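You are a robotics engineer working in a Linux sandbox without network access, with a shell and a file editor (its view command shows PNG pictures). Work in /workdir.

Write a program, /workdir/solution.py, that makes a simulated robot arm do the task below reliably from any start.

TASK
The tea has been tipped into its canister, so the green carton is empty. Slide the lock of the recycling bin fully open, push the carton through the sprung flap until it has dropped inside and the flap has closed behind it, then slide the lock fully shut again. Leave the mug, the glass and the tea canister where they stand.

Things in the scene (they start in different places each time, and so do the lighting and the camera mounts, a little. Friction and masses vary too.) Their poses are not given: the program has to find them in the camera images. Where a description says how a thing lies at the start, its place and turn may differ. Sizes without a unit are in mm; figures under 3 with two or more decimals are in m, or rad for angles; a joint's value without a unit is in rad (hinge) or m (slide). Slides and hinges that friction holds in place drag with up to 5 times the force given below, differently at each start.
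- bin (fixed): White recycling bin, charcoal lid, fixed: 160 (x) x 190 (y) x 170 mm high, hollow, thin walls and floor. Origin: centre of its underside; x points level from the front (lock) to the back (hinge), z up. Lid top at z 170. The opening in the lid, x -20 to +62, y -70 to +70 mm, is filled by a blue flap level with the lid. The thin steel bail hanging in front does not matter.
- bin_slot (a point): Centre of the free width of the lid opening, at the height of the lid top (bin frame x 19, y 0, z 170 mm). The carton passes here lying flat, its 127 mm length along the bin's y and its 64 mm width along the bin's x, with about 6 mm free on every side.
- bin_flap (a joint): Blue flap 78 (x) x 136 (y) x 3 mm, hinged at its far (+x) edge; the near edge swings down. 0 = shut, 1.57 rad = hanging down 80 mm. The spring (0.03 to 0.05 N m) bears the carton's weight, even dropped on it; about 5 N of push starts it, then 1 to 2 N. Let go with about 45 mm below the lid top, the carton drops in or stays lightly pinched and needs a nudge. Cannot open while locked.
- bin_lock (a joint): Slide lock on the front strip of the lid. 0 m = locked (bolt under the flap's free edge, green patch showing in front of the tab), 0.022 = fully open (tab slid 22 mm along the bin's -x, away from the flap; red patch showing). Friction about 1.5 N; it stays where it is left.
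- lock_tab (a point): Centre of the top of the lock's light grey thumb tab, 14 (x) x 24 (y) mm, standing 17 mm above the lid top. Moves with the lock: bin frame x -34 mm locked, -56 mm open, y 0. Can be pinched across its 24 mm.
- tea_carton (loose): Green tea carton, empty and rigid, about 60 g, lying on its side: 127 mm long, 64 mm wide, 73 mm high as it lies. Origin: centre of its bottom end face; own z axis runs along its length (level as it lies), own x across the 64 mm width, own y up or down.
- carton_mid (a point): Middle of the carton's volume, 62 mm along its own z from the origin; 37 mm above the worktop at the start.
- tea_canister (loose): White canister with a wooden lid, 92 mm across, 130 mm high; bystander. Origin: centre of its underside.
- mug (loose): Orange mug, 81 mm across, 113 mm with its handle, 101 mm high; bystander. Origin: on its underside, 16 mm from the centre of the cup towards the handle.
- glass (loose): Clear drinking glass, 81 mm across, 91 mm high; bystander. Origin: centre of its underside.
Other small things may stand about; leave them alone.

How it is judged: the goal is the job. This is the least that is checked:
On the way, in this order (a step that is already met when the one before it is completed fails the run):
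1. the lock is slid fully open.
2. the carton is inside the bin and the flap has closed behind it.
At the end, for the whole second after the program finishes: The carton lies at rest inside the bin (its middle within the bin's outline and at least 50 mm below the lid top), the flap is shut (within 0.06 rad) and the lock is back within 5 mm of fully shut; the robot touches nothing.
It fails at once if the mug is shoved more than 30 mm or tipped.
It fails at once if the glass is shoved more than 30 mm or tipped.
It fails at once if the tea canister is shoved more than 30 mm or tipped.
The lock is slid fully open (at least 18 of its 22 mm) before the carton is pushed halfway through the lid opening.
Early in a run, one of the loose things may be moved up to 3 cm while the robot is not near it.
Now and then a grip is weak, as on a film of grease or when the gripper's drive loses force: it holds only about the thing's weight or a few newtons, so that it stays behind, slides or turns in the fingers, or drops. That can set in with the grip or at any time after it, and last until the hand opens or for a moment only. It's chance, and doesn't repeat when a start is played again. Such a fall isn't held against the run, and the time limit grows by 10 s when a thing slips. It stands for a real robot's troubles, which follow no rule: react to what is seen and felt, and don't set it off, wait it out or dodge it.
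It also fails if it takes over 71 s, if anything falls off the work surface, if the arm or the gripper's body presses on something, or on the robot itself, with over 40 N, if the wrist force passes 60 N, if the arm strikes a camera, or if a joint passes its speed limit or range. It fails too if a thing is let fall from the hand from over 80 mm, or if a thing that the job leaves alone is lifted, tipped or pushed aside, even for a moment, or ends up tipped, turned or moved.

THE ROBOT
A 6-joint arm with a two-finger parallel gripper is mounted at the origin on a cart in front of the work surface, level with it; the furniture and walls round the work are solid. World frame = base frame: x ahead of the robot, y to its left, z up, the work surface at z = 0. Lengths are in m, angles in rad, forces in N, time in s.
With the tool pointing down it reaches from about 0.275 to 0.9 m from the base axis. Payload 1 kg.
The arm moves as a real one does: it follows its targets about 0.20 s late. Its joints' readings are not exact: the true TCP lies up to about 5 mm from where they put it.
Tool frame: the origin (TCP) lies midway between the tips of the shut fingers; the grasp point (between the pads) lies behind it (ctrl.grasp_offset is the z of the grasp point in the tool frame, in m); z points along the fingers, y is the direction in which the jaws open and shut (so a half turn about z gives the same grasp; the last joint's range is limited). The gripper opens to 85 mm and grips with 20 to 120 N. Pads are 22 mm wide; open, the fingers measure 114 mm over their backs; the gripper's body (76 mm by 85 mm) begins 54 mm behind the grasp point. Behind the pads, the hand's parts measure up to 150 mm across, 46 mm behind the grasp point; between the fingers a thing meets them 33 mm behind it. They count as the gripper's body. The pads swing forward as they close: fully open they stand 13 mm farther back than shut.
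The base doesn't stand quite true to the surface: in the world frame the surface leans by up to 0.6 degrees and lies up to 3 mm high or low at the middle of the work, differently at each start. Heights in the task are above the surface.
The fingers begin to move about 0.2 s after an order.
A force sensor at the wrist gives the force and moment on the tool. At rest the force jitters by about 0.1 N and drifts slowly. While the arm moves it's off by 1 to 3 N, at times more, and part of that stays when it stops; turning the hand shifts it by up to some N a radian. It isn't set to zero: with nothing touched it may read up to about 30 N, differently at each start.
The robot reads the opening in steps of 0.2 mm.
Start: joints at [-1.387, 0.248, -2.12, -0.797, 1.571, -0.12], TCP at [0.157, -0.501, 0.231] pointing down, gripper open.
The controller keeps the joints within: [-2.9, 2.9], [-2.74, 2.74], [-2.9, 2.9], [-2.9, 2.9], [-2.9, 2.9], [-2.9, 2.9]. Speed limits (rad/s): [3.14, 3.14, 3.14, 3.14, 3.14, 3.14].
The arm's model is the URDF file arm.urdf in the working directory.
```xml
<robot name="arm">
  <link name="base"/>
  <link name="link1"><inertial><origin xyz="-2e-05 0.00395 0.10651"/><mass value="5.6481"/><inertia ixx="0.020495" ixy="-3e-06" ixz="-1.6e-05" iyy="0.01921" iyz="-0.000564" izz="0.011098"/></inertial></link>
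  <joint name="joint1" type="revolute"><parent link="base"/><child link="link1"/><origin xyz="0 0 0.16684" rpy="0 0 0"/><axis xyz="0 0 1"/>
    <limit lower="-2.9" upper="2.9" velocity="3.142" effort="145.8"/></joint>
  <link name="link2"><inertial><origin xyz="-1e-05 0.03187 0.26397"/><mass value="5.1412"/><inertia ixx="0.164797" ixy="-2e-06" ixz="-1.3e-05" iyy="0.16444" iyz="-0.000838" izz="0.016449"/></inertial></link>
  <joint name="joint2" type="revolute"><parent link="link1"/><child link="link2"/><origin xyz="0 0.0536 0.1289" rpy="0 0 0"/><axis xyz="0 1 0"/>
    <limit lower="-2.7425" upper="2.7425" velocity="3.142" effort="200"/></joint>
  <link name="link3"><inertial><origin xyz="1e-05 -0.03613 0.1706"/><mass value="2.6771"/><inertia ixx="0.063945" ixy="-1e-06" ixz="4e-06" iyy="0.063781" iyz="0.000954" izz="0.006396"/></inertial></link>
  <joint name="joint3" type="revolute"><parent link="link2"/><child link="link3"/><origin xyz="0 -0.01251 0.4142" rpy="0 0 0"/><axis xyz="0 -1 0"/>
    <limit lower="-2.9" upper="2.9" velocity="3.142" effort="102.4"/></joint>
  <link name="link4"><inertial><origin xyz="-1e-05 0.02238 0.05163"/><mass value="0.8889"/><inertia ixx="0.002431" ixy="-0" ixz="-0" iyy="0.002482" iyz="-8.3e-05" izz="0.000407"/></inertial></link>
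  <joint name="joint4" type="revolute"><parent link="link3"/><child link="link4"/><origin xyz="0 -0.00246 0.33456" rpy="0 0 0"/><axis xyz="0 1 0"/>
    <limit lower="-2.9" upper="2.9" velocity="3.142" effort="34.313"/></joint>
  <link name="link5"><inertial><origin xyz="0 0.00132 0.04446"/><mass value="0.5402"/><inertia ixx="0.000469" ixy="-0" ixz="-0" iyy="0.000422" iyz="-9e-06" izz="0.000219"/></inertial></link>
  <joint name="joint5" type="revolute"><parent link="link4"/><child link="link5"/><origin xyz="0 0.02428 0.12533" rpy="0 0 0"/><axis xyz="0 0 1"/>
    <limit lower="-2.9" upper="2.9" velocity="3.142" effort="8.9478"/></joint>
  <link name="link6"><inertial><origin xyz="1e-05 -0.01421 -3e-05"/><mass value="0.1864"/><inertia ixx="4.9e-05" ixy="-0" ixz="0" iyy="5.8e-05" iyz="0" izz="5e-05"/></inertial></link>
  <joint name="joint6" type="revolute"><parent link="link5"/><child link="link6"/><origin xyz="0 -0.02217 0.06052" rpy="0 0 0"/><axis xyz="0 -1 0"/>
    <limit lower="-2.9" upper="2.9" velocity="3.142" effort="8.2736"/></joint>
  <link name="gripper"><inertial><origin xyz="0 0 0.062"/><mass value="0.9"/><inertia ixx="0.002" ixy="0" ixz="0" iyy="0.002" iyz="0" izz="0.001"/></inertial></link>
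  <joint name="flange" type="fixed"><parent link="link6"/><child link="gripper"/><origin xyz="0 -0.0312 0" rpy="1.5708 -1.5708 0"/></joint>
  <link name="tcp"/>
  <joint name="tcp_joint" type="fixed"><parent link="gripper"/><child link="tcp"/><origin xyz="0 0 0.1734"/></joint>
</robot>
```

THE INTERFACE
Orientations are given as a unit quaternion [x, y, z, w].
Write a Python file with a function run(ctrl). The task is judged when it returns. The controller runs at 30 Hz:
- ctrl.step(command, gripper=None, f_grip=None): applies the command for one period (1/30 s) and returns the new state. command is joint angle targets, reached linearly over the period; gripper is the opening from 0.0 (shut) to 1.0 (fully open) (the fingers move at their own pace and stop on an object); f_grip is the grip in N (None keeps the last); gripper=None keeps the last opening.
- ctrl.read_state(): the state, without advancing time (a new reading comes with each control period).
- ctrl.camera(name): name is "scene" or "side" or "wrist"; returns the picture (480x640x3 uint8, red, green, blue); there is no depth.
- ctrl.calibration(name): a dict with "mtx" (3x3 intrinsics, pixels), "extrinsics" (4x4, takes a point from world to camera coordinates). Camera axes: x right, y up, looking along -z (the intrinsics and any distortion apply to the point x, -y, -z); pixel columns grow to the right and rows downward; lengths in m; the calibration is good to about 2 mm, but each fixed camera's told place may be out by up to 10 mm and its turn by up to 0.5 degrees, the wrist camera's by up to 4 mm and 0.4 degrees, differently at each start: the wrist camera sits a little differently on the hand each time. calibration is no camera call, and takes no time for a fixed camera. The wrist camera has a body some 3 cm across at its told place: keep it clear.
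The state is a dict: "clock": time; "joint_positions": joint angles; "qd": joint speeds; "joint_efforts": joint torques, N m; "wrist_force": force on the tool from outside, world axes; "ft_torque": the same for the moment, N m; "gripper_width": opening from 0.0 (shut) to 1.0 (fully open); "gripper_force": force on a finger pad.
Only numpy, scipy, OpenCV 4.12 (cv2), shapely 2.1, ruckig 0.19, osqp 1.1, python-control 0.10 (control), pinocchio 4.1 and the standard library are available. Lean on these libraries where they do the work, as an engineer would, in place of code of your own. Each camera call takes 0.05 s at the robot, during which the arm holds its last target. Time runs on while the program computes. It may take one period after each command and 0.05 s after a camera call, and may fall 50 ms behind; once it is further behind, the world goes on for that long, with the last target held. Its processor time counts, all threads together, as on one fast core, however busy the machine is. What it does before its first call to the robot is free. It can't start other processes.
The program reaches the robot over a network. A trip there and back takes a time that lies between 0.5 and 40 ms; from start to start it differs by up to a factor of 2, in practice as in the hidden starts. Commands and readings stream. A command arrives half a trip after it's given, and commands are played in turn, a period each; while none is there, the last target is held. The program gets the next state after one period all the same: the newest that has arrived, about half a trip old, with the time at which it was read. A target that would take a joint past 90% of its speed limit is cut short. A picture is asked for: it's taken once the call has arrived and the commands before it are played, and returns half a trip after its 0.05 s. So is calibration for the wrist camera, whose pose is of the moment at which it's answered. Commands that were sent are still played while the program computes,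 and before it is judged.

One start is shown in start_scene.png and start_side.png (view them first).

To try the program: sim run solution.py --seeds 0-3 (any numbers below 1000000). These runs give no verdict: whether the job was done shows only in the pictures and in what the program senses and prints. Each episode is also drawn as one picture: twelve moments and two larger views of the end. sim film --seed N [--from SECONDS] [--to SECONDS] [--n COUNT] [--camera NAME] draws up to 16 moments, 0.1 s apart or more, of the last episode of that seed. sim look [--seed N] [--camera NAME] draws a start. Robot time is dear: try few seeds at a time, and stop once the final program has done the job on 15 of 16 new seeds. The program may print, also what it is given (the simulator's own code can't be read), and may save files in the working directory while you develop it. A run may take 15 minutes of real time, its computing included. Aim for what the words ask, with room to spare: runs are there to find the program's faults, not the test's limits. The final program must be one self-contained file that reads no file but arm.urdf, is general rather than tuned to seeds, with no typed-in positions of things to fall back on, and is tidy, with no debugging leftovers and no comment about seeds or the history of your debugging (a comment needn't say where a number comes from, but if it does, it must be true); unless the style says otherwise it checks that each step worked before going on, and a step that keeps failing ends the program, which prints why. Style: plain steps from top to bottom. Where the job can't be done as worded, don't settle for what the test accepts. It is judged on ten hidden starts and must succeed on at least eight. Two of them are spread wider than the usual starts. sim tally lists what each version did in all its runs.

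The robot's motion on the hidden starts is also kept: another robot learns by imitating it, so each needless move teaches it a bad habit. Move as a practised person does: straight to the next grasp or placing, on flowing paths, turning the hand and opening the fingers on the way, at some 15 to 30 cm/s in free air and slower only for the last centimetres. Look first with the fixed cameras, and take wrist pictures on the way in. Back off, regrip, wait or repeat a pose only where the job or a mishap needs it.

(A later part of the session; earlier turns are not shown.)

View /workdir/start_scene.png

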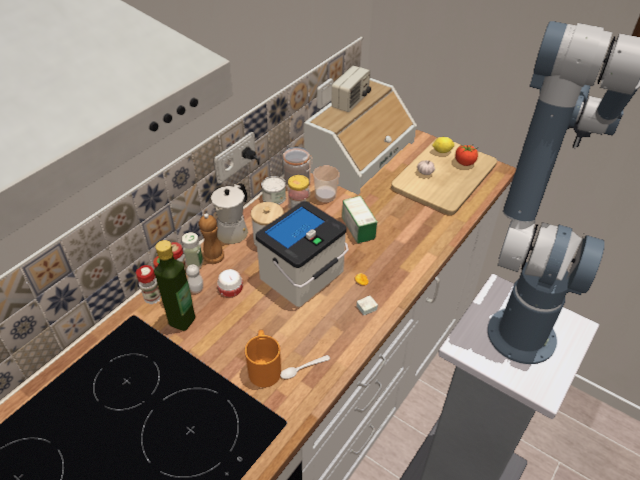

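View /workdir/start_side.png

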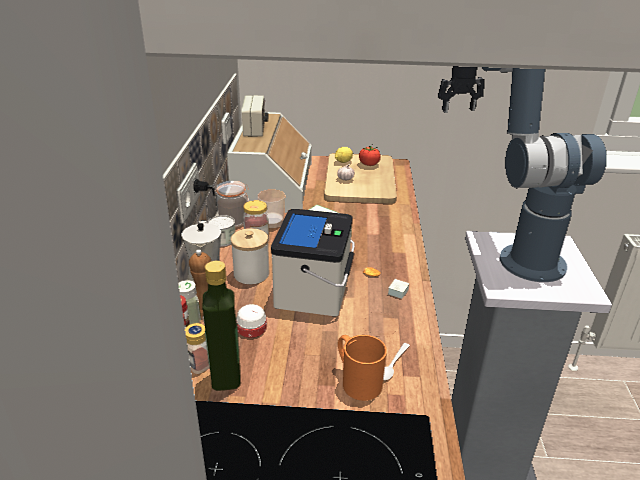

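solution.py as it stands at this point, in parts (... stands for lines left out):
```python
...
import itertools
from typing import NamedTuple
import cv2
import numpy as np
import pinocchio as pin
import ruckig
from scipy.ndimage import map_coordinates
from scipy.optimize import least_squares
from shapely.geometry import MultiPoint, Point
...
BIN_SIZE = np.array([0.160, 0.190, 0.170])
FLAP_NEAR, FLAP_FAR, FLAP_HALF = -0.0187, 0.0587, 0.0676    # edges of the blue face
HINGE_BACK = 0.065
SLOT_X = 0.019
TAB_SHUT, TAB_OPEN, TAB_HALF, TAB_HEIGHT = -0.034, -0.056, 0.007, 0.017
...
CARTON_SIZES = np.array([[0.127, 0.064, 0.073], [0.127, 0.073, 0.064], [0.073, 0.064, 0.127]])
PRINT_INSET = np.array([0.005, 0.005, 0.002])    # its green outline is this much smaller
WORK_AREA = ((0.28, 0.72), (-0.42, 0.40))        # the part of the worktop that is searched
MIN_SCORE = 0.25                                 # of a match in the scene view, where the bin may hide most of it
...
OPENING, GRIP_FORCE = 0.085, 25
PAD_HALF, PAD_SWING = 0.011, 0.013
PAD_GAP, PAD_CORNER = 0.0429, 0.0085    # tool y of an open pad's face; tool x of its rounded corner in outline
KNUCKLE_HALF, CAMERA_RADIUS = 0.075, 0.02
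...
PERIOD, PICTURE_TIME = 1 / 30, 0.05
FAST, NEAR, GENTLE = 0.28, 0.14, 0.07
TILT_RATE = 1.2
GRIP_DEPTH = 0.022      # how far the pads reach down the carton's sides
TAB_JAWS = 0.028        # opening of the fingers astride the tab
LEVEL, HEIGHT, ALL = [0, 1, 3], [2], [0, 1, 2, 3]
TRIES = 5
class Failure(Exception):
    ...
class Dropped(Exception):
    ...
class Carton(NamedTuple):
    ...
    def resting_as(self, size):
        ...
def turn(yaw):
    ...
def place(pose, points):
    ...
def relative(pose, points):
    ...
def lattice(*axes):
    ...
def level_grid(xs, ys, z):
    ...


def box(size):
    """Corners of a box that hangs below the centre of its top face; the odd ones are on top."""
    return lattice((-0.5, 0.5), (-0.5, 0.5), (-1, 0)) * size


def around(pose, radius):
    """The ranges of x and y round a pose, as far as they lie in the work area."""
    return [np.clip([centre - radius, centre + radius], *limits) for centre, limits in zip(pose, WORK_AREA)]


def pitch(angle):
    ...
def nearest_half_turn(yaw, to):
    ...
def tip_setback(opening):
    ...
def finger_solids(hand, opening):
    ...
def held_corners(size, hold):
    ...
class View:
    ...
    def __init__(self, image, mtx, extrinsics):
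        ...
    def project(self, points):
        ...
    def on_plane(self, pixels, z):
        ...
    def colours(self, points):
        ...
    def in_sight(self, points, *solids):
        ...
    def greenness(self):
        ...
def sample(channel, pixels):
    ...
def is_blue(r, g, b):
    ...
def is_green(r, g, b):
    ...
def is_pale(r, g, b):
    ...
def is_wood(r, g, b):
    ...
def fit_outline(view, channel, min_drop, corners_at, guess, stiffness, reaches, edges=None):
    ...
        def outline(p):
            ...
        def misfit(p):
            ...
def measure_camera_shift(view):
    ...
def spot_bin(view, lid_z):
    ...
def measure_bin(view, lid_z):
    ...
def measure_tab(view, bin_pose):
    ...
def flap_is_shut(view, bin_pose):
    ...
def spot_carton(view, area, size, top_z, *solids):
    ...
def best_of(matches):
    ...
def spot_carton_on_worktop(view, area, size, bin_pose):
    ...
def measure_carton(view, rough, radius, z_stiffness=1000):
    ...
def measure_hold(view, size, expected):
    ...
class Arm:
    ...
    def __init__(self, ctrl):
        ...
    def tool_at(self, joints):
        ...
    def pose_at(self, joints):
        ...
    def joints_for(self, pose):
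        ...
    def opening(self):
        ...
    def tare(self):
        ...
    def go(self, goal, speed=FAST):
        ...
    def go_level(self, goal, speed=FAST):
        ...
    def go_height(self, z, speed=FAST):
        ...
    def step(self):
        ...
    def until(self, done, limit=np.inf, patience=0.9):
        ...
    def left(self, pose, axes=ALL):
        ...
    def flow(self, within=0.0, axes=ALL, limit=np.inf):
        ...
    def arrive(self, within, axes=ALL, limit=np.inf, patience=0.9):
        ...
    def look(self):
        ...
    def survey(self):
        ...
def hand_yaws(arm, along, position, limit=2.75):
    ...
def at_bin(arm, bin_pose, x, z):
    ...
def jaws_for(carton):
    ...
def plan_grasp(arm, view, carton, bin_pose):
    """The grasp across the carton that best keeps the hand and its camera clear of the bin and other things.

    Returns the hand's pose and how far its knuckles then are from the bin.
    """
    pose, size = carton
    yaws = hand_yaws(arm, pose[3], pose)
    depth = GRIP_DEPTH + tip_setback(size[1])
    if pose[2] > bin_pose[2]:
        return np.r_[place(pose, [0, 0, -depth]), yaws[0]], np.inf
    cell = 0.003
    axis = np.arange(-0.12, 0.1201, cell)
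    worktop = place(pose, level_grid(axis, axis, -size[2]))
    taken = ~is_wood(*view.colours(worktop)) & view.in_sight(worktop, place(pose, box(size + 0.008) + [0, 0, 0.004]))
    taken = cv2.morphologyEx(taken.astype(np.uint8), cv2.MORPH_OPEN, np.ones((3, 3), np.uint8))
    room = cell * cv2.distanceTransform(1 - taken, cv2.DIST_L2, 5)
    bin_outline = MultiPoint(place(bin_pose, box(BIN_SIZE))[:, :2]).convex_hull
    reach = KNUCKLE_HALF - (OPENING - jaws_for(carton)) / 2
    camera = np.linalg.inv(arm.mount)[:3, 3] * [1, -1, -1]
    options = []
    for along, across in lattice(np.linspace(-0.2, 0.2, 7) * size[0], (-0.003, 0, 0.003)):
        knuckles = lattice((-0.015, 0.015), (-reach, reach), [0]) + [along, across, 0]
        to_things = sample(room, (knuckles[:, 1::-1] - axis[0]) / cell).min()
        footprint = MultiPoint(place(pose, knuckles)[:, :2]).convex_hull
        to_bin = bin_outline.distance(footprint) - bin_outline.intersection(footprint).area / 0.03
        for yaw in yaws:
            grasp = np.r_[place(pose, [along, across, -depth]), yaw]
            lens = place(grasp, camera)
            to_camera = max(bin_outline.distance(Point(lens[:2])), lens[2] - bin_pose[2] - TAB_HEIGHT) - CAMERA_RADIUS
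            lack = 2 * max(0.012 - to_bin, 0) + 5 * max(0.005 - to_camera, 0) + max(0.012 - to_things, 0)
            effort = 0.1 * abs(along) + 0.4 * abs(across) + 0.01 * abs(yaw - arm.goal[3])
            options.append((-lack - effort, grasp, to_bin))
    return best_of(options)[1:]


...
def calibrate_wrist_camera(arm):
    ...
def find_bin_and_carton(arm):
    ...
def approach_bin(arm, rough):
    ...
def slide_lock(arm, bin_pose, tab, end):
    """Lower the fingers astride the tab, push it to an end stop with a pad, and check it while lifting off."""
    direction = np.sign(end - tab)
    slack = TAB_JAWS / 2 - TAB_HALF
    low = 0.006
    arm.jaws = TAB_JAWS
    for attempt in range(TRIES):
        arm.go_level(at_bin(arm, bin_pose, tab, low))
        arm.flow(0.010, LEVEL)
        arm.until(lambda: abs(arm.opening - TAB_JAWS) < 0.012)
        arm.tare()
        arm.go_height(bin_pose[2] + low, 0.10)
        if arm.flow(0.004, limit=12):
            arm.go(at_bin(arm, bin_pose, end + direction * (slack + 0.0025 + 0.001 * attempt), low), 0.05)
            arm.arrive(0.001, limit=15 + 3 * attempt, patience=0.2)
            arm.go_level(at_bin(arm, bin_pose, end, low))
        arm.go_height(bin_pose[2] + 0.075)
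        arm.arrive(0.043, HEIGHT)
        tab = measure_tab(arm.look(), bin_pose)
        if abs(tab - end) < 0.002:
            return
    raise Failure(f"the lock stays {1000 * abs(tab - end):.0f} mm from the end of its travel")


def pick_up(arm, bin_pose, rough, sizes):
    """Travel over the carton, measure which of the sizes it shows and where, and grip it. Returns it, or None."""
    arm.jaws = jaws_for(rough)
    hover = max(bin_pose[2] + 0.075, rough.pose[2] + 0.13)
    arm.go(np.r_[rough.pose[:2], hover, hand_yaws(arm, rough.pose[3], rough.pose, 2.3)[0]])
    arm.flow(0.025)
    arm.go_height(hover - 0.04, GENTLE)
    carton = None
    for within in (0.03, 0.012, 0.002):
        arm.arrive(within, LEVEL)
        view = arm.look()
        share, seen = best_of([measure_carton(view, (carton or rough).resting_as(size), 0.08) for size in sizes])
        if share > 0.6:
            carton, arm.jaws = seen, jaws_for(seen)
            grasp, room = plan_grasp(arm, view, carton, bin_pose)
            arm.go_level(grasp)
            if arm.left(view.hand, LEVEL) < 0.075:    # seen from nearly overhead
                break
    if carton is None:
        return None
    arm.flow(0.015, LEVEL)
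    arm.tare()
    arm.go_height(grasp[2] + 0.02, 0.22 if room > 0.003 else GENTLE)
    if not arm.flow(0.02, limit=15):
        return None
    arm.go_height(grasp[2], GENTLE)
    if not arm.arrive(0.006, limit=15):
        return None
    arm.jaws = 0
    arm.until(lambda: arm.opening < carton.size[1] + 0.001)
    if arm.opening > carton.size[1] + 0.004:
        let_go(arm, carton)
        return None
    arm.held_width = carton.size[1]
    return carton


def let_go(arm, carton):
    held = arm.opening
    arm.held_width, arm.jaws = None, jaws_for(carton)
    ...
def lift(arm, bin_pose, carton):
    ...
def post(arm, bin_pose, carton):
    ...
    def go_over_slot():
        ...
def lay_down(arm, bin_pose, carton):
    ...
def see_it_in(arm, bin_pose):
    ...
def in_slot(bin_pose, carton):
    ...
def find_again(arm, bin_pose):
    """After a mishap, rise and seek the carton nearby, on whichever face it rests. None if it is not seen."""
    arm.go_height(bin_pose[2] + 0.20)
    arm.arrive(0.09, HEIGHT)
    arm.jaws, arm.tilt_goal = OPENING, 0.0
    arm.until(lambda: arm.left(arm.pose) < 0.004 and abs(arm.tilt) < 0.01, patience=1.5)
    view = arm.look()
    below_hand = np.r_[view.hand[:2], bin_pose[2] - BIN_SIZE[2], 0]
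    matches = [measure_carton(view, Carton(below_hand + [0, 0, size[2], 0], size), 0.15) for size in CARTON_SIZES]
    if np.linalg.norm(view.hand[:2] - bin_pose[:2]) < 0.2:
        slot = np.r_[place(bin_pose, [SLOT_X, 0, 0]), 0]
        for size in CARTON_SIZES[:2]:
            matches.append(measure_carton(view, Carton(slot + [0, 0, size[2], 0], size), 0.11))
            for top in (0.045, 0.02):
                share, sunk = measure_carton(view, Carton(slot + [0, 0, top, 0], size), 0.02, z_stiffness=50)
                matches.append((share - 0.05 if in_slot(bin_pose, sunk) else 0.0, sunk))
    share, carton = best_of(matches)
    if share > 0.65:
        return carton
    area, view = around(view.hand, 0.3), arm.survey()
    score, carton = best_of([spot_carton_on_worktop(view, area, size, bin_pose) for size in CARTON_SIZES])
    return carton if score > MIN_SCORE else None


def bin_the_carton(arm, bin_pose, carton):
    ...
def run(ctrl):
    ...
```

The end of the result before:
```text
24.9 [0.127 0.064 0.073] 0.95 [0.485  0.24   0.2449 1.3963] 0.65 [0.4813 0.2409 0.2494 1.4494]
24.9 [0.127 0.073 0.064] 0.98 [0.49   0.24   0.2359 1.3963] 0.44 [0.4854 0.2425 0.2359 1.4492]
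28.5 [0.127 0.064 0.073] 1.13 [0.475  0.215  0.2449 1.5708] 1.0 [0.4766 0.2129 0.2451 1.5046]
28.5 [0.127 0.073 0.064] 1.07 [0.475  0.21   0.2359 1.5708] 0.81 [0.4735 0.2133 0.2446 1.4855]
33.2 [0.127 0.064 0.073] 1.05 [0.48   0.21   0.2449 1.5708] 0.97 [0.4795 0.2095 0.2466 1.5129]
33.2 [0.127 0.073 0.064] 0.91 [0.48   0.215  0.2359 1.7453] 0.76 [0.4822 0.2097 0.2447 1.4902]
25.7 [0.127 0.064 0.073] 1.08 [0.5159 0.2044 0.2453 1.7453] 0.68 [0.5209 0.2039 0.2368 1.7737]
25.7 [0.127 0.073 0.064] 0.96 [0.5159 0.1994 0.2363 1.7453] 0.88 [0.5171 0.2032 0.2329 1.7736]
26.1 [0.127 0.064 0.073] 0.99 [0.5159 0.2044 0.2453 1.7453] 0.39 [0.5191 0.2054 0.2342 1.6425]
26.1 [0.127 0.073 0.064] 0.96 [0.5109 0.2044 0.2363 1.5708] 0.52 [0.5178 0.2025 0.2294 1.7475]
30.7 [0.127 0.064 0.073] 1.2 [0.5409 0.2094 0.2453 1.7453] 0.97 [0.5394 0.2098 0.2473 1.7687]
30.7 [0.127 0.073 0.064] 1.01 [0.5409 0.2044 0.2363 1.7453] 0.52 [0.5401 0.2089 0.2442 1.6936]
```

```bash
cd /workdir; python3 - <<'E'
s=open('solution.py').read()
def rep(a,b):
    global s
    assert s.count(a)==1,a
    s=s.replace(a,b)
rep('''    arm.until(lambda: arm.left(arm.pose) < 0.004 and abs(arm.tilt) < 0.01, patience=1.5)
''','''    arm.until(lambda: not arm.strokes and np.abs(arm.state["qd"]).max() < 0.1, patience=1.5)
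''')
rep('''0.15) for size in CARTON_SIZES]
''','''0.15) for size in CARTON_SIZES]
    matches = [(share if footprint(bin_pose).distance(Point(carton.pose[:2])) > 0.025 else 0.0, carton)
               for share, carton in matches]
''')
rep('''    bin_outline = MultiPoint(place(bin_pose, box(BIN_SIZE))[:, :2]).convex_hull
''','''    bin_outline = footprint(bin_pose)
''')
rep('''        footprint = MultiPoint(place(pose, knuckles)[:, :2]).convex_hull
        to_bin = bin_outline.distance(footprint) - bin_outline.intersection(footprint).area / 0.03
''','''        swept = MultiPoint(place(pose, knuckles)[:, :2]).convex_hull
        to_bin = bin_outline.distance(swept) - bin_outline.intersection(swept).area / 0.03
''')
rep('''def around(''','''def footprint(bin_pose):
    return MultiPoint(place(bin_pose, box(BIN_SIZE))[:, :2]).convex_hull


def around(''')
rep('''    arm.until(lambda: arm.opening < carton.size[1] + 0.001)
    if arm.opening > carton.size[1] + 0.004:
        let_go(arm, carton)
        return None
    arm.held_width = carton.size[1]
''','''    width = carton.size[1]
    arm.until(lambda: arm.opening < width - 0.005 or (arm.opening < width + 0.002 and arm.state["gripper_force"] > 1))
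    if abs(arm.opening - width) > 0.004:
        let_go(arm, carton)
        return None
    arm.held_width = width
''')
rep("        if abs(tab - end) < 0.002:","        if direction * (end - tab) < 0.0025:")
open('solution.py','w').write(s)
E
sed -n '1,65p;335,800p' solution.py; awk 'length>120' solution.py; python3 -m pyflakes solution.py
```

```text
"""Unlock the recycling bin, post the empty tea carton through its flap, and lock the bin again.

The scene camera gives rough poses, and the wrist camera refines them on the way in.
A pose is (x, y, z, yaw). The hand points down; its yaw is that of the tool's x axis,
on which side the wrist camera sits. Lengths are in m, angles in rad, forces in N.
"""
import itertools
from typing import NamedTuple

import cv2
import numpy as np
import pinocchio as pin
import ruckig
from scipy.ndimage import map_coordinates
from scipy.optimize import least_squares
from shapely.geometry import MultiPoint, Point

cv2.setNumThreads(1)

# The bin. Its pose is that of the centre of the lid top.
BIN_SIZE = np.array([0.160, 0.190, 0.170])
FLAP_NEAR, FLAP_FAR, FLAP_HALF = -0.0187, 0.0587, 0.0676    # edges of the blue face
HINGE_BACK = 0.065
SLOT_X = 0.019
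TAB_SHUT, TAB_OPEN, TAB_HALF, TAB_HEIGHT = -0.034, -0.056, 0.007, 0.017

# The carton's length, width and height: as it lies at the start, and in the other ways it can land.
CARTON_SIZES = np.array([[0.127, 0.064, 0.073], [0.127, 0.073, 0.064], [0.073, 0.064, 0.127]])
PRINT_INSET = np.array([0.005, 0.005, 0.002])    # its green outline is this much smaller
WORK_AREA = ((0.28, 0.72), (-0.42, 0.40))        # the part of the worktop that is searched
MIN_SCORE = 0.25                                 # of a match in the scene view, where the bin may hide most of it

# The hand.
OPENING, GRIP_FORCE = 0.085, 25
PAD_HALF, PAD_SWING = 0.011, 0.013
PAD_GAP, PAD_CORNER = 0.0429, 0.0085    # tool y of an open pad's face; tool x of its rounded corner in outline
KNUCKLE_HALF, CAMERA_RADIUS = 0.075, 0.02

# Motion.
PERIOD, PICTURE_TIME = 1 / 30, 0.05
FAST, NEAR, GENTLE = 0.28, 0.14, 0.07
TILT_RATE = 1.2
GRIP_DEPTH = 0.022      # how far the pads reach down the carton's sides
TAB_JAWS = 0.028        # opening of the fingers astride the tab
LEVEL, HEIGHT, ALL = [0, 1, 3], [2], [0, 1, 2, 3]
TRIES = 5


class Failure(Exception):
    """A step that cannot be completed."""


class Dropped(Exception):
    """The carton has left the fingers."""


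class Carton(NamedTuple):
    pose: np.ndarray    # of the centre of its top face
    size: np.ndarray

    def resting_as(self, size):
        """The carton in the same spot on another of its faces."""
        return Carton(self.pose + [0, 0, size[2] - self.size[2], 0], size)


                                  for image, shape in ((inside, whole), (outside, ring), (green, whole)))
        outlined = cv2.matchTemplate(edge, rim, cv2.TM_CCORR) / rim.sum()
        score = (within - beside + 0.6 * outlined) * np.minimum(greens / 0.03, 1)
        i, j = np.unravel_index(score.argmax(), score.shape)
        matches.append((score[i, j], Carton(np.array([xs[i + half], ys[j + half], top_z, yaw]), size)))
    return best_of(matches)


def best_of(matches):
    return max(matches, key=lambda match: match[0])


def spot_carton_on_worktop(view, area, size, bin_pose):
    """Like spot_carton, for a wide area of the worktop that the bin may partly hide."""
    top_z = bin_pose[2] - BIN_SIZE[2] + size[2]
    bin_solid = place(bin_pose, box(BIN_SIZE + [0.006, 0.006, 0]))
    rough = spot_carton(view, area, size, top_z, bin_solid)[1]
    return spot_carton(view, around(rough.pose, 0.04), size, top_z, bin_solid)


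def measure_carton(view, rough, radius, z_stiffness=1000):
    """Fit the carton's outline near a rough pose in a wrist view. Returns the share found, and the carton."""
    score, guess = spot_carton(view, around(rough.pose, radius), rough.size, rough.pose[2])
    if score < 0.4:
        return 0.0, rough
    pose, share = fit_outline(view, view.greenness(), 0.06, lambda p: place(p, box(rough.size - PRINT_INSET)),
                              guess.pose, np.array([0, 0, z_stiffness, 0]), (16, 6, 3))
    plausible = np.all(np.abs(pose - guess.pose)[:3] < [0.025, 0.025, 0.014])
    return (share, Carton(pose, rough.size)) if plausible else (0.0, rough)


def measure_hold(view, size, expected):
    """How the carton sits in the fingers (see held_corners), or None if it is far from what is expected."""
    hold, share = fit_outline(view, view.greenness(), 0.06,
                              lambda p: place(view.hand, held_corners(size - PRINT_INSET, p)),
                              expected, np.array([20, 20, 2]), (30, 10, 5))
    return hold if share > 0.55 else None


# ---------------------------------------------------------------- the robot

class Arm:
    """Moves the hand along a sum of smooth strokes, so that one stroke flows into the next."""

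    def __init__(self, ctrl):
        self.ctrl = ctrl
        self.model = pin.buildModelFromUrdf("arm.urdf")
        self.data = self.model.createData()
        self.tcp = self.model.getFrameId("tcp")
        self.state = ctrl.read_state()
        self.joints = self.state["joint_positions"].copy()
        self.pose = self.pose_at(self.joints)    # where the hand is
        self.target = self.pose.copy()           # what is commanded now
        self.goal = self.pose.copy()             # where the strokes under way end
        self.strokes = []
        self.tilt = self.tilt_goal = 0.0         # about the jaws' axis
        self.jaws = OPENING
        self.held_width = None
        self.idle_force = self.state["wrist_force"].copy()
        told = ctrl.calibration("wrist")
        self.mtx, self.mount = told["mtx"], told["extrinsics"] @ self.tool_at(self.joints)

    def tool_at(self, joints):
        pin.framesForwardKinematics(self.model, self.data, joints)
        return self.data.oMf[self.tcp].homogeneous

    def pose_at(self, joints):
        tool = self.tool_at(joints)
        return np.r_[tool[:3, 3], nearest_half_turn(np.arctan2(tool[1, 0], tool[0, 0]), joints[0] - joints[5])]

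    def joints_for(self, pose):
        joints, rotation = self.joints, turn(pose[3]) @ pitch(self.tilt) @ np.diag([1, -1, -1])
        for _ in range(3):
            tool = self.tool_at(joints)
            error = np.r_[pose[:3] - tool[:3, 3], pin.log3(rotation @ tool[:3, :3].T)]
            jacobian = pin.computeFrameJacobian(self.model, self.data, joints, self.tcp, pin.LOCAL_WORLD_ALIGNED)
            joints = joints + np.linalg.solve(jacobian, error)
        return joints

    @property
    def opening(self):
        return self.state["gripper_width"] * OPENING

    def tare(self):
        self.idle_force = self.state["wrist_force"].copy()

    def go(self, goal, speed=FAST):
        """Start a stroke from the last goal to a new one, on top of the strokes under way."""
        change = goal - self.goal
        length = max(np.linalg.norm(change[:3]), abs(change[3]) * 0.165, 1e-6)
        request, profile = ruckig.InputParameter(1), ruckig.Trajectory(1)
        request.current_position, request.target_position = [0.0], [length]
        request.max_velocity, request.max_acceleration, request.max_jerk = [speed], [0.9], [6.0]
        ruckig.Ruckig(1).calculate(request, profile)
        self.strokes.append((change / length, length, profile, 0.0))
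        self.goal = self.goal + change

    def go_level(self, goal, speed=FAST):
        self.go(np.r_[goal[:2], self.goal[2], goal[3]], speed)

    def go_height(self, z, speed=FAST):
        self.go(np.r_[self.goal[:2], z, self.goal[3]], speed)

    def step(self):
        self.strokes = [(direction, length, profile, time + PERIOD)
                        for direction, length, profile, time in self.strokes if time + PERIOD < profile.duration]
        self.target = self.goal - sum(direction * (length - profile.at_time(time)[0][0])
                                      for direction, length, profile, time in self.strokes)
        self.tilt += np.clip(self.tilt_goal - self.tilt, -TILT_RATE * PERIOD, TILT_RATE * PERIOD)
        self.joints = self.joints_for(self.target)
        self.state = self.ctrl.step(self.joints, gripper=self.jaws / OPENING, f_grip=GRIP_FORCE)
        self.pose = self.pose_at(self.state["joint_positions"])
        if self.held_width and self.opening < self.held_width - 0.008:
            self.held_width, self.goal, self.strokes = None, self.target.copy(), []
            raise Dropped

    def until(self, done, limit=np.inf, patience=0.9):
        """Move on until done() holds or the strokes are long over. At the force limit, halt and return False."""
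        while not done() and patience > 0:
            self.step()
            patience -= 0 if self.strokes else PERIOD
            if np.linalg.norm(self.state["wrist_force"] - self.idle_force) > limit:
                self.goal, self.strokes = self.pose.copy(), []
                return False
        return True

    def left(self, pose, axes=ALL):
        """Distance from a pose to the goal; a turn counts by how far it moves the carton's ends."""
        return np.linalg.norm(((self.goal - pose) * [1, 1, 1, 0.07])[axes])

    def flow(self, within=0.0, axes=ALL, limit=np.inf):
        """Move on until the command, which leads the hand, is near the goal."""
        return self.until(lambda: self.left(self.target, axes) <= within, limit)

    def arrive(self, within, axes=ALL, limit=np.inf, patience=0.9):
        """Move on until the hand itself is near the goal."""
        return self.until(lambda: self.left(self.pose, axes) <= within, limit, patience)

    def look(self):
        """A wrist view, placed by the joint readings from just before and after the picture."""
        before = self.ctrl.read_state()
        image = self.ctrl.camera("wrist")
        after = self.ctrl.read_state()
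        share = 1 - PICTURE_TIME / max(after["clock"] - before["clock"], PICTURE_TIME)
        joints = before["joint_positions"] * (1 - share) + after["joint_positions"] * share
        view = View(image, self.mtx, self.mount @ np.linalg.inv(self.tool_at(joints)))
        view.hand = self.pose_at(joints)
        view.solids = finger_solids(view.hand, before["gripper_width"] * OPENING)
        return view

    def survey(self):
        told = self.ctrl.calibration("scene")
        return View(self.ctrl.camera("scene"), told["mtx"], told["extrinsics"])


def hand_yaws(arm, along, position, limit=2.75):
    """The yaws along a line that keep the last joint within a limit at a position, the least turn first."""
    bearing = np.arctan2(position[1], position[0])
    yaws = nearest_half_turn(along, bearing) + np.pi * np.array([-1, 0, 1])
    return sorted(yaws[np.abs(yaws - bearing) < limit], key=lambda yaw: abs(yaw - arm.goal[3]))


def at_bin(arm, bin_pose, x, z):
    """The hand's pose on the bin's centre line, with the jaws opening along that line."""
    return np.r_[place(bin_pose, [x, 0, z]), hand_yaws(arm, bin_pose[3] + np.pi / 2, bin_pose)[0]]


def jaws_for(carton):
    return min(carton.size[1] + 0.013, OPENING)


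def plan_grasp(arm, view, carton, bin_pose):
    """The grasp across the carton that best keeps the hand and its camera clear of the bin and other things.

    Returns the hand's pose and how far its knuckles then are from the bin.
    """
    pose, size = carton
    yaws = hand_yaws(arm, pose[3], pose)
    depth = GRIP_DEPTH + tip_setback(size[1])
    if pose[2] > bin_pose[2]:
        return np.r_[place(pose, [0, 0, -depth]), yaws[0]], np.inf
    cell = 0.003
    axis = np.arange(-0.12, 0.1201, cell)
    worktop = place(pose, level_grid(axis, axis, -size[2]))
    taken = ~is_wood(*view.colours(worktop)) & view.in_sight(worktop, place(pose, box(size + 0.008) + [0, 0, 0.004]))
    taken = cv2.morphologyEx(taken.astype(np.uint8), cv2.MORPH_OPEN, np.ones((3, 3), np.uint8))
    room = cell * cv2.distanceTransform(1 - taken, cv2.DIST_L2, 5)
    bin_outline = footprint(bin_pose)
    reach = KNUCKLE_HALF - (OPENING - jaws_for(carton)) / 2
    camera = np.linalg.inv(arm.mount)[:3, 3] * [1, -1, -1]
    options = []
    for along, across in lattice(np.linspace(-0.2, 0.2, 7) * size[0], (-0.003, 0, 0.003)):
        knuckles = lattice((-0.015, 0.015), (-reach, reach), [0]) + [along, across, 0]
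        to_things = sample(room, (knuckles[:, 1::-1] - axis[0]) / cell).min()
        swept = MultiPoint(place(pose, knuckles)[:, :2]).convex_hull
        to_bin = bin_outline.distance(swept) - bin_outline.intersection(swept).area / 0.03
        for yaw in yaws:
            grasp = np.r_[place(pose, [along, across, -depth]), yaw]
            lens = place(grasp, camera)
            to_camera = max(bin_outline.distance(Point(lens[:2])), lens[2] - bin_pose[2] - TAB_HEIGHT) - CAMERA_RADIUS
            lack = 2 * max(0.012 - to_bin, 0) + 5 * max(0.005 - to_camera, 0) + max(0.012 - to_things, 0)
            effort = 0.1 * abs(along) + 0.4 * abs(across) + 0.01 * abs(yaw - arm.goal[3])
            options.append((-lack - effort, grasp, to_bin))
    return best_of(options)[1:]


# ---------------------------------------------------------------- the steps

def calibrate_wrist_camera(arm):
    shift, contrast = measure_camera_shift(View(arm.ctrl.camera("wrist"), arm.mtx, arm.mount))
    if contrast < 0.4:
        raise Failure("the wrist camera does not show the fingertips")
    arm.mount[:3, 3] -= arm.mount[:3, :3] @ shift


def find_bin_and_carton(arm):
    """Rough poses from the scene camera. A carton that it cannot see is sought in the bin's blind spot."""
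    view = arm.survey()
    bin_pose = spot_bin(view, BIN_SIZE[2])
    if bin_pose is None:
        raise Failure("the scene camera does not show the bin's flap")
    score, carton = spot_carton_on_worktop(view, WORK_AREA, CARTON_SIZES[0], bin_pose)
    if score < MIN_SCORE:
        behind = view.on_plane(view.project(bin_pose[None, :3]), 0.0)[0]
        carton = Carton(np.r_[behind[:2], carton.pose[2], arm.goal[3]], carton.size)
    return bin_pose, carton


def approach_bin(arm, rough):
    """Travel to the lock and measure the bin on the way down."""
    arm.jaws = TAB_JAWS
    arm.go(at_bin(arm, rough, TAB_SHUT, 0.125))
    arm.flow(0.02)
    arm.go_height(rough[2] + 0.05, NEAR)
    arm.arrive(0.02, LEVEL)
    for height in (0.16, 0.20, None):
        bin_pose = measure_bin(arm.look(), rough[2])
        if bin_pose is not None:
            return bin_pose
        if height:
            arm.go(at_bin(arm, rough, 0, height))
            arm.arrive(0.005)
    raise Failure("the wrist camera does not show the bin's flap")


def slide_lock(arm, bin_pose, tab, end):
    """Lower the fingers astride the tab, push it to an end stop with a pad, and check it while lifting off."""
    direction = np.sign(end - tab)
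    slack = TAB_JAWS / 2 - TAB_HALF
    low = 0.006
    arm.jaws = TAB_JAWS
    for attempt in range(TRIES):
        arm.go_level(at_bin(arm, bin_pose, tab, low))
        arm.flow(0.010, LEVEL)
        arm.until(lambda: abs(arm.opening - TAB_JAWS) < 0.012)
        arm.tare()
        arm.go_height(bin_pose[2] + low, 0.10)
        if arm.flow(0.004, limit=12):
            arm.go(at_bin(arm, bin_pose, end + direction * (slack + 0.0025 + 0.001 * attempt), low), 0.05)
            arm.arrive(0.001, limit=15 + 3 * attempt, patience=0.2)
            arm.go_level(at_bin(arm, bin_pose, end, low))
        arm.go_height(bin_pose[2] + 0.075)
        arm.arrive(0.043, HEIGHT)
        tab = measure_tab(arm.look(), bin_pose)
        if direction * (end - tab) < 0.0025:
            return
    raise Failure(f"the lock stays {1000 * abs(tab - end):.0f} mm from the end of its travel")


def pick_up(arm, bin_pose, rough, sizes):
    """Travel over the carton, measure which of the sizes it shows and where, and grip it. Returns it, or None."""
    arm.jaws = jaws_for(rough)
    hover = max(bin_pose[2] + 0.075, rough.pose[2] + 0.13)
    arm.go(np.r_[rough.pose[:2], hover, hand_yaws(arm, rough.pose[3], rough.pose, 2.3)[0]])
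    arm.flow(0.025)
    arm.go_height(hover - 0.04, GENTLE)
    carton = None
    for within in (0.03, 0.012, 0.002):
        arm.arrive(within, LEVEL)
        view = arm.look()
        share, seen = best_of([measure_carton(view, (carton or rough).resting_as(size), 0.08) for size in sizes])
        if share > 0.6:
            carton, arm.jaws = seen, jaws_for(seen)
            grasp, room = plan_grasp(arm, view, carton, bin_pose)
            arm.go_level(grasp)
            if arm.left(view.hand, LEVEL) < 0.075:    # seen from nearly overhead
                break
    if carton is None:
        return None
    arm.flow(0.015, LEVEL)
    arm.tare()
    arm.go_height(grasp[2] + 0.02, 0.22 if room > 0.003 else GENTLE)
    if not arm.flow(0.02, limit=15):
        return None
    arm.go_height(grasp[2], GENTLE)
    if not arm.arrive(0.006, limit=15):
        return None
    arm.jaws = 0
    width = carton.size[1]
    arm.until(lambda: arm.opening < width - 0.005 or (arm.opening < width + 0.002 and arm.state["gripper_force"] > 1))
    if abs(arm.opening - width) > 0.004:
        let_go(arm, carton)
        return None
    arm.held_width = width
    return carton


def let_go(arm, carton):
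    held = arm.opening
    arm.held_width, arm.jaws = None, jaws_for(carton)
    arm.until(lambda: arm.opening > held + 0.004)


def lift(arm, bin_pose, carton):
    """Raise the gripped carton until it clears the bin's tab. Returns how it should sit in the fingers."""
    hold = np.r_[relative(arm.goal, carton.pose[:3])[[0, 2]], 0]
    arm.go_height(bin_pose[2] + TAB_HEIGHT + 0.02 + carton.size[2] - hold[1])
    arm.flow(0.05 if carton.pose[2] < bin_pose[2] else 0.01)
    return hold


def post(arm, bin_pose, carton):
    """Carry the carton to the slot, push it in until the fingertips are just above the lid, and let go.

    Returns whether it went in that far. One that has turned in the fingers is set down on the flap instead.
    """
    size = carton.size
    hold = lift(arm, bin_pose, carton)
    slot = at_bin(arm, bin_pose, SLOT_X - 0.001, 0)    # the push makes the arm give towards the hinge

    def go_over_slot():
        arm.go_level(np.r_[place(slot, [-held_corners(size, hold)[:, 0].mean(), 0, 0]), slot[3]])

    go_over_slot()
    arm.arrive(0.06)
    measured = measure_hold(arm.look(), size, hold)
    level = measured is not None and abs(measured[2]) < 0.12
    if level:
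        hold = measured
        go_over_slot()
    arm.flow(0.008)
    arm.tare()
    arm.go_height(bin_pose[2] + (0.004 - tip_setback(size[1]) if level else 0.01 + size[2] - hold[1]), GENTLE)
    pushed = arm.arrive(0.005, limit=24 if level else 10) and level
    measured = measure_hold(arm.look(), size, hold)
    let_go(arm, carton)
    return pushed and measured is not None and measured[1] < GRIP_DEPTH + tip_setback(size[1]) + 0.006


def lay_down(arm, bin_pose, carton):
    """Tip a carton that stands on end onto the flap. Posted on end, it would keep the flap from closing."""
    hold = lift(arm, bin_pose, carton)
    slot = at_bin(arm, bin_pose, SLOT_X, 0)
    side = -np.sign(np.sin(slot[3]) * slot[1]) or 1.0    # the hand leans towards the middle of the worktop
    corners = held_corners(carton.size, hold) @ pitch(side * 0.9).T
    foot = corners[corners[:, 2].argmin()]
    above = np.r_[place(slot, [-side * carton.size[2] / 2 - foot[0], 0, 0.004 - foot[2]]), slot[3]]
    arm.go_level(above)
    arm.flow(0.03)
    arm.tilt_goal = side * 0.9
    arm.until(lambda: abs(arm.tilt - arm.tilt_goal) < 0.01, patience=1.5)
    arm.tare()
    arm.go(above, GENTLE)
    arm.arrive(0.003, limit=12)
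    let_go(arm, carton)


def see_it_in(arm, bin_pose):
    """Lift clear of the slot, and nudge the carton on until the flap is seen shut behind it."""
    for depth in (0.025, 0.035, 0.042, None):
        arm.go_height(bin_pose[2] + 0.055)
        arm.arrive(0.033, HEIGHT)
        arm.jaws = TAB_JAWS
        for within in (0.016, 0.001):
            arm.arrive(within, HEIGHT)
            if flap_is_shut(arm.look(), bin_pose):
                return True
        if depth:
            arm.jaws = 0
            arm.until(lambda: arm.opening < 0.05)
            arm.tare()
            arm.go(at_bin(arm, bin_pose, SLOT_X, -depth), 0.10)
            arm.arrive(0.012, limit=12)
    return False


def in_slot(bin_pose, carton):
    """Whether the carton is lined up with the opening, as it must be to have sunk into it."""
    x, y, z = relative(bin_pose, carton.pose[:3])
    askew = nearest_half_turn(carton.pose[3] - bin_pose[3] - np.pi / 2, 0)
    return abs(x - SLOT_X) < 0.018 and abs(y) < 0.012 and abs(askew) < 0.2 and z > -0.02


def find_again(arm, bin_pose):
    """After a mishap, rise and seek the carton nearby, on whichever face it rests. None if it is not seen."""
    arm.go_height(bin_pose[2] + 0.20)
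    arm.arrive(0.09, HEIGHT)
    arm.jaws, arm.tilt_goal = OPENING, 0.0
    arm.until(lambda: not arm.strokes and np.abs(arm.state["qd"]).max() < 0.1, patience=1.5)
    view = arm.look()
    below_hand = np.r_[view.hand[:2], bin_pose[2] - BIN_SIZE[2], 0]
    matches = [measure_carton(view, Carton(below_hand + [0, 0, size[2], 0], size), 0.15) for size in CARTON_SIZES]
    matches = [(share if footprint(bin_pose).distance(Point(carton.pose[:2])) > 0.025 else 0.0, carton)
               for share, carton in matches]
    if np.linalg.norm(view.hand[:2] - bin_pose[:2]) < 0.2:
        slot = np.r_[place(bin_pose, [SLOT_X, 0, 0]), 0]
        for size in CARTON_SIZES[:2]:
            matches.append(measure_carton(view, Carton(slot + [0, 0, size[2], 0], size), 0.11))
            for top in (0.045, 0.02):
                share, sunk = measure_carton(view, Carton(slot + [0, 0, top, 0], size), 0.02, z_stiffness=50)
                matches.append((share - 0.05 if in_slot(bin_pose, sunk) else 0.0, sunk))
    share, carton = best_of(matches)
    if share > 0.65:
        return carton
    area, view = around(view.hand, 0.3), arm.survey()
    score, carton = best_of([spot_carton_on_worktop(view, area, size, bin_pose) for size in CARTON_SIZES])
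    return carton if score > MIN_SCORE else None


def bin_the_carton(arm, bin_pose, carton):
    """Pick the carton up and post it; after a slip or a miss, find it again and start over."""
    for attempt in range(TRIES):
        try:
            carton = pick_up(arm, bin_pose, carton, CARTON_SIZES if attempt else CARTON_SIZES[:1])
            if carton is not None and carton.size[2] > carton.size[0]:
                lay_down(arm, bin_pose, carton)
            elif carton is not None and post(arm, bin_pose, carton):
                if see_it_in(arm, bin_pose):
                    return
        except Dropped:
            if arm.pose[2] < min(carton.pose[2] + 0.09, bin_pose[2]):    # it stayed about where it lay
                continue
        over_slot = np.all(np.abs(relative(bin_pose, arm.pose[:3])[:2] - [SLOT_X, 0]) < [0.01, 0.035])
        carton = find_again(arm, bin_pose)
        too_low_to_grip = carton is not None and in_slot(bin_pose, carton) and carton.pose[2] < bin_pose[2] + 0.033
        if too_low_to_grip or (carton is None and over_slot):
            if see_it_in(arm, bin_pose):
                return
            raise Failure("the carton is stuck in the flap")
        if carton is None:
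            raise Failure("the carton is nowhere to be seen")
    raise Failure(f"the carton is not in the bin after {TRIES} tries")


def run(ctrl):
    arm = Arm(ctrl)
    try:
        calibrate_wrist_camera(arm)
        rough_bin, carton = find_bin_and_carton(arm)
        bin_pose = approach_bin(arm, rough_bin)
        carton.pose[:3] += bin_pose[:3] - rough_bin[:3]    # the scene camera's error is alike for both
        slide_lock(arm, bin_pose, TAB_SHUT, TAB_OPEN)
        bin_the_carton(arm, bin_pose, carton)
        slide_lock(arm, bin_pose, TAB_OPEN, TAB_SHUT)
        print("Done: the carton is in the bin, and the bin is locked.")
    except Failure as reason:
        print(f"Stopped: {reason}.")
    arm.arrive(0.003)
```

```bash
cd /workdir; python3 - <<'E'
s=open('solution.py').read()
def rep(a,b):
    global s
    assert s.count(a)==1,a
    s=s.replace(a,b)
rep("limit=2.75)","limit=2.65)")
rep("            arm.go_level(at_bin(arm, bin_pose, end, low))\n","            arm.go_level(at_bin(arm, bin_pose, relative(bin_pose, arm.pose[:3])[0] - direction * slack, low))\n")
open('solution.py','w').write(s)
E
sim run solution.py --seeds 1000-1007
```

```text
seed 1000: ran (16.86 s, 0.05 s of it while the program computed)
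  peaks (forces smoothed over 0.04 s; joint_speed as a share of its limit): {'wrist_N': 23.26, 'joint_speed': 0.3}
  printed:
    Done: the carton is in the bin, and the bin is locked.
seed 1001: ran (18.83 s)
  peaks (forces smoothed over 0.04 s; joint_speed as a share of its limit): {'wrist_N': 18.83, 'joint_speed': 0.38}
  printed:
    Done: the carton is in the bin, and the bin is locked.
seed 1002: ran (16.65 s, 0.05 s of it while the program computed)
  peaks (forces smoothed over 0.04 s; joint_speed as a share of its limit): {'wrist_N': 17.69, 'joint_speed': 0.36}
  printed:
    Done: the carton is in the bin, and the bin is locked.
seed 1003: ran (17.67 s)
  peaks (forces smoothed over 0.04 s; joint_speed as a share of its limit): {'wrist_N': 20.31, 'joint_speed': 0.67}
  printed:
    Done: the carton is in the bin, and the bin is locked.
seed 1004: ran (17.97 s)
  peaks (forces smoothed over 0.04 s; joint_speed as a share of its limit): {'wrist_N': 14.7, 'joint_speed': 0.31}
  printed:
    Done: the carton is in the bin, and the bin is locked.
seed 1005: ran (17.97 s)
  peaks (forces smoothed over 0.04 s; joint_speed as a share of its limit): {'wrist_N': 25.22, 'joint_speed': 0.27}
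  printed:
    Done: the carton is in the bin, and the bin is locked.
seed 1006: ran (26.79 s, 1.64 s of it while the program computed)
  peaks (forces smoothed over 0.04 s; joint_speed as a share of its limit): {'wrist_N': 22.76, 'joint_speed': 0.52}
  printed:
    Stopped: the carton is not in the bin after 5 tries.
seed 1007: ran (16.42 s, 0.05 s of it while the program computed)
  peaks (forces smoothed over 0.04 s; joint_speed as a share of its limit): {'wrist_N': 19.8, 'joint_speed': 0.23}
  printed:
    Done: the carton is in the bin, and the bin is locked.
seed 1000 drawn, picture: /workdir/pics/film_55_1000.png
seed 1001 drawn, picture: /workdir/pics/film_55_1001.png
seed 1002 drawn, picture: /workdir/pics/film_55_1002.png
seed 1003 drawn, picture: /workdir/pics/film_55_1003.png
seed 1004 drawn, picture: /workdir/pics/film_55_1004.png
seed 1005 drawn, picture: /workdir/pics/film_55_1005.png
seed 1006 drawn, picture: /workdir/pics/film_55_1006.png
seed 1007 drawn, picture: /workdir/pics/film_55_1007.png
8 run
```

View /workdir/pics/film_55_1006.png

```bash
cd /workdir; sim film --seed 1006 --from 5 --to 14 --n 16 --camera wrist
```

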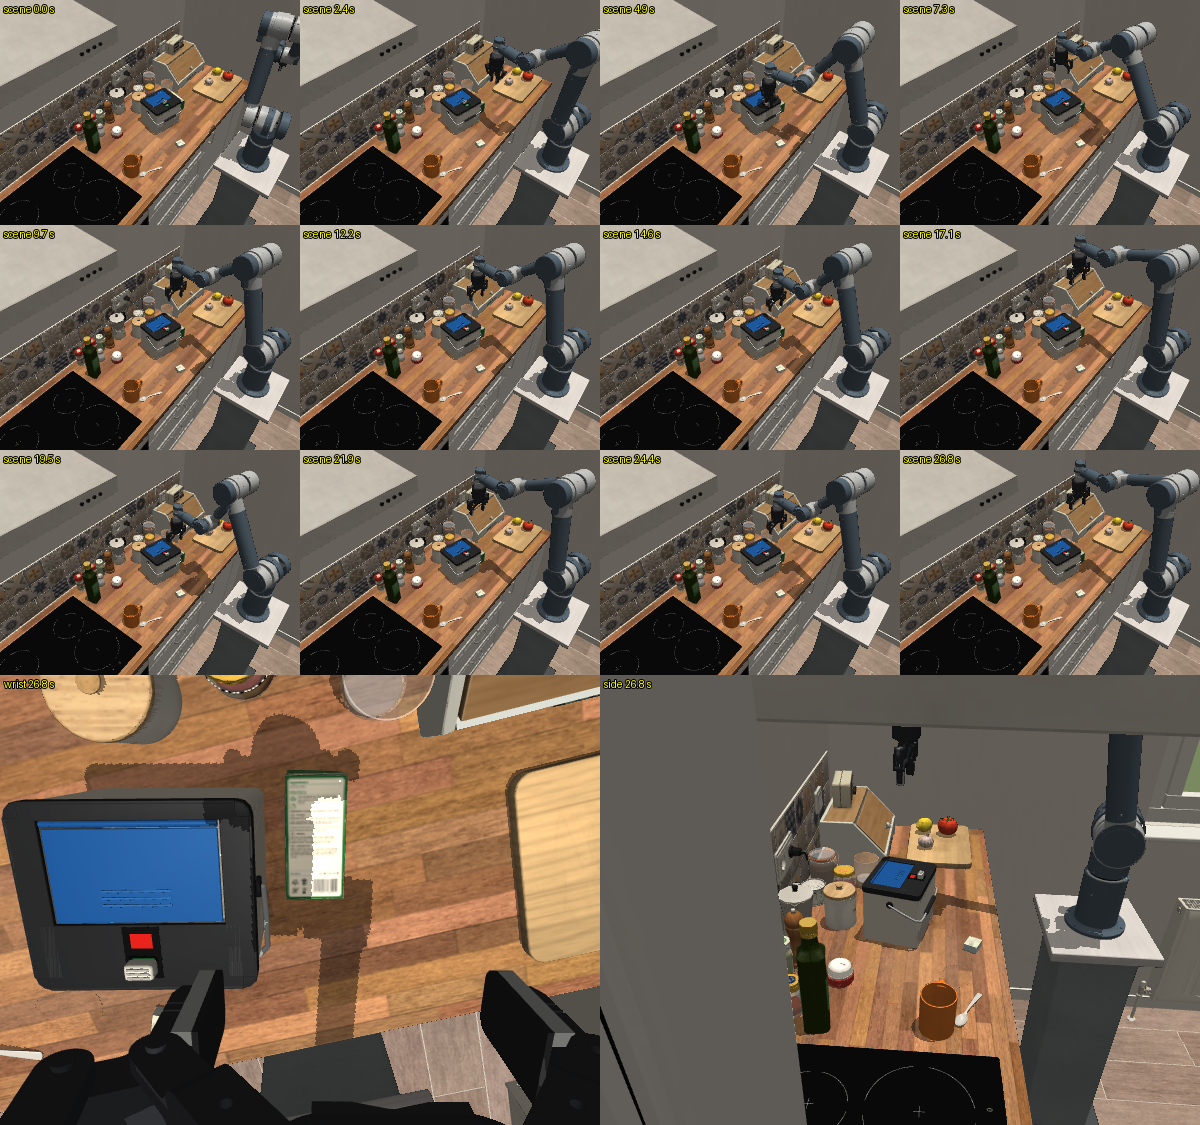

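```text
picture: /workdir/pics/part_1_1006.png
```

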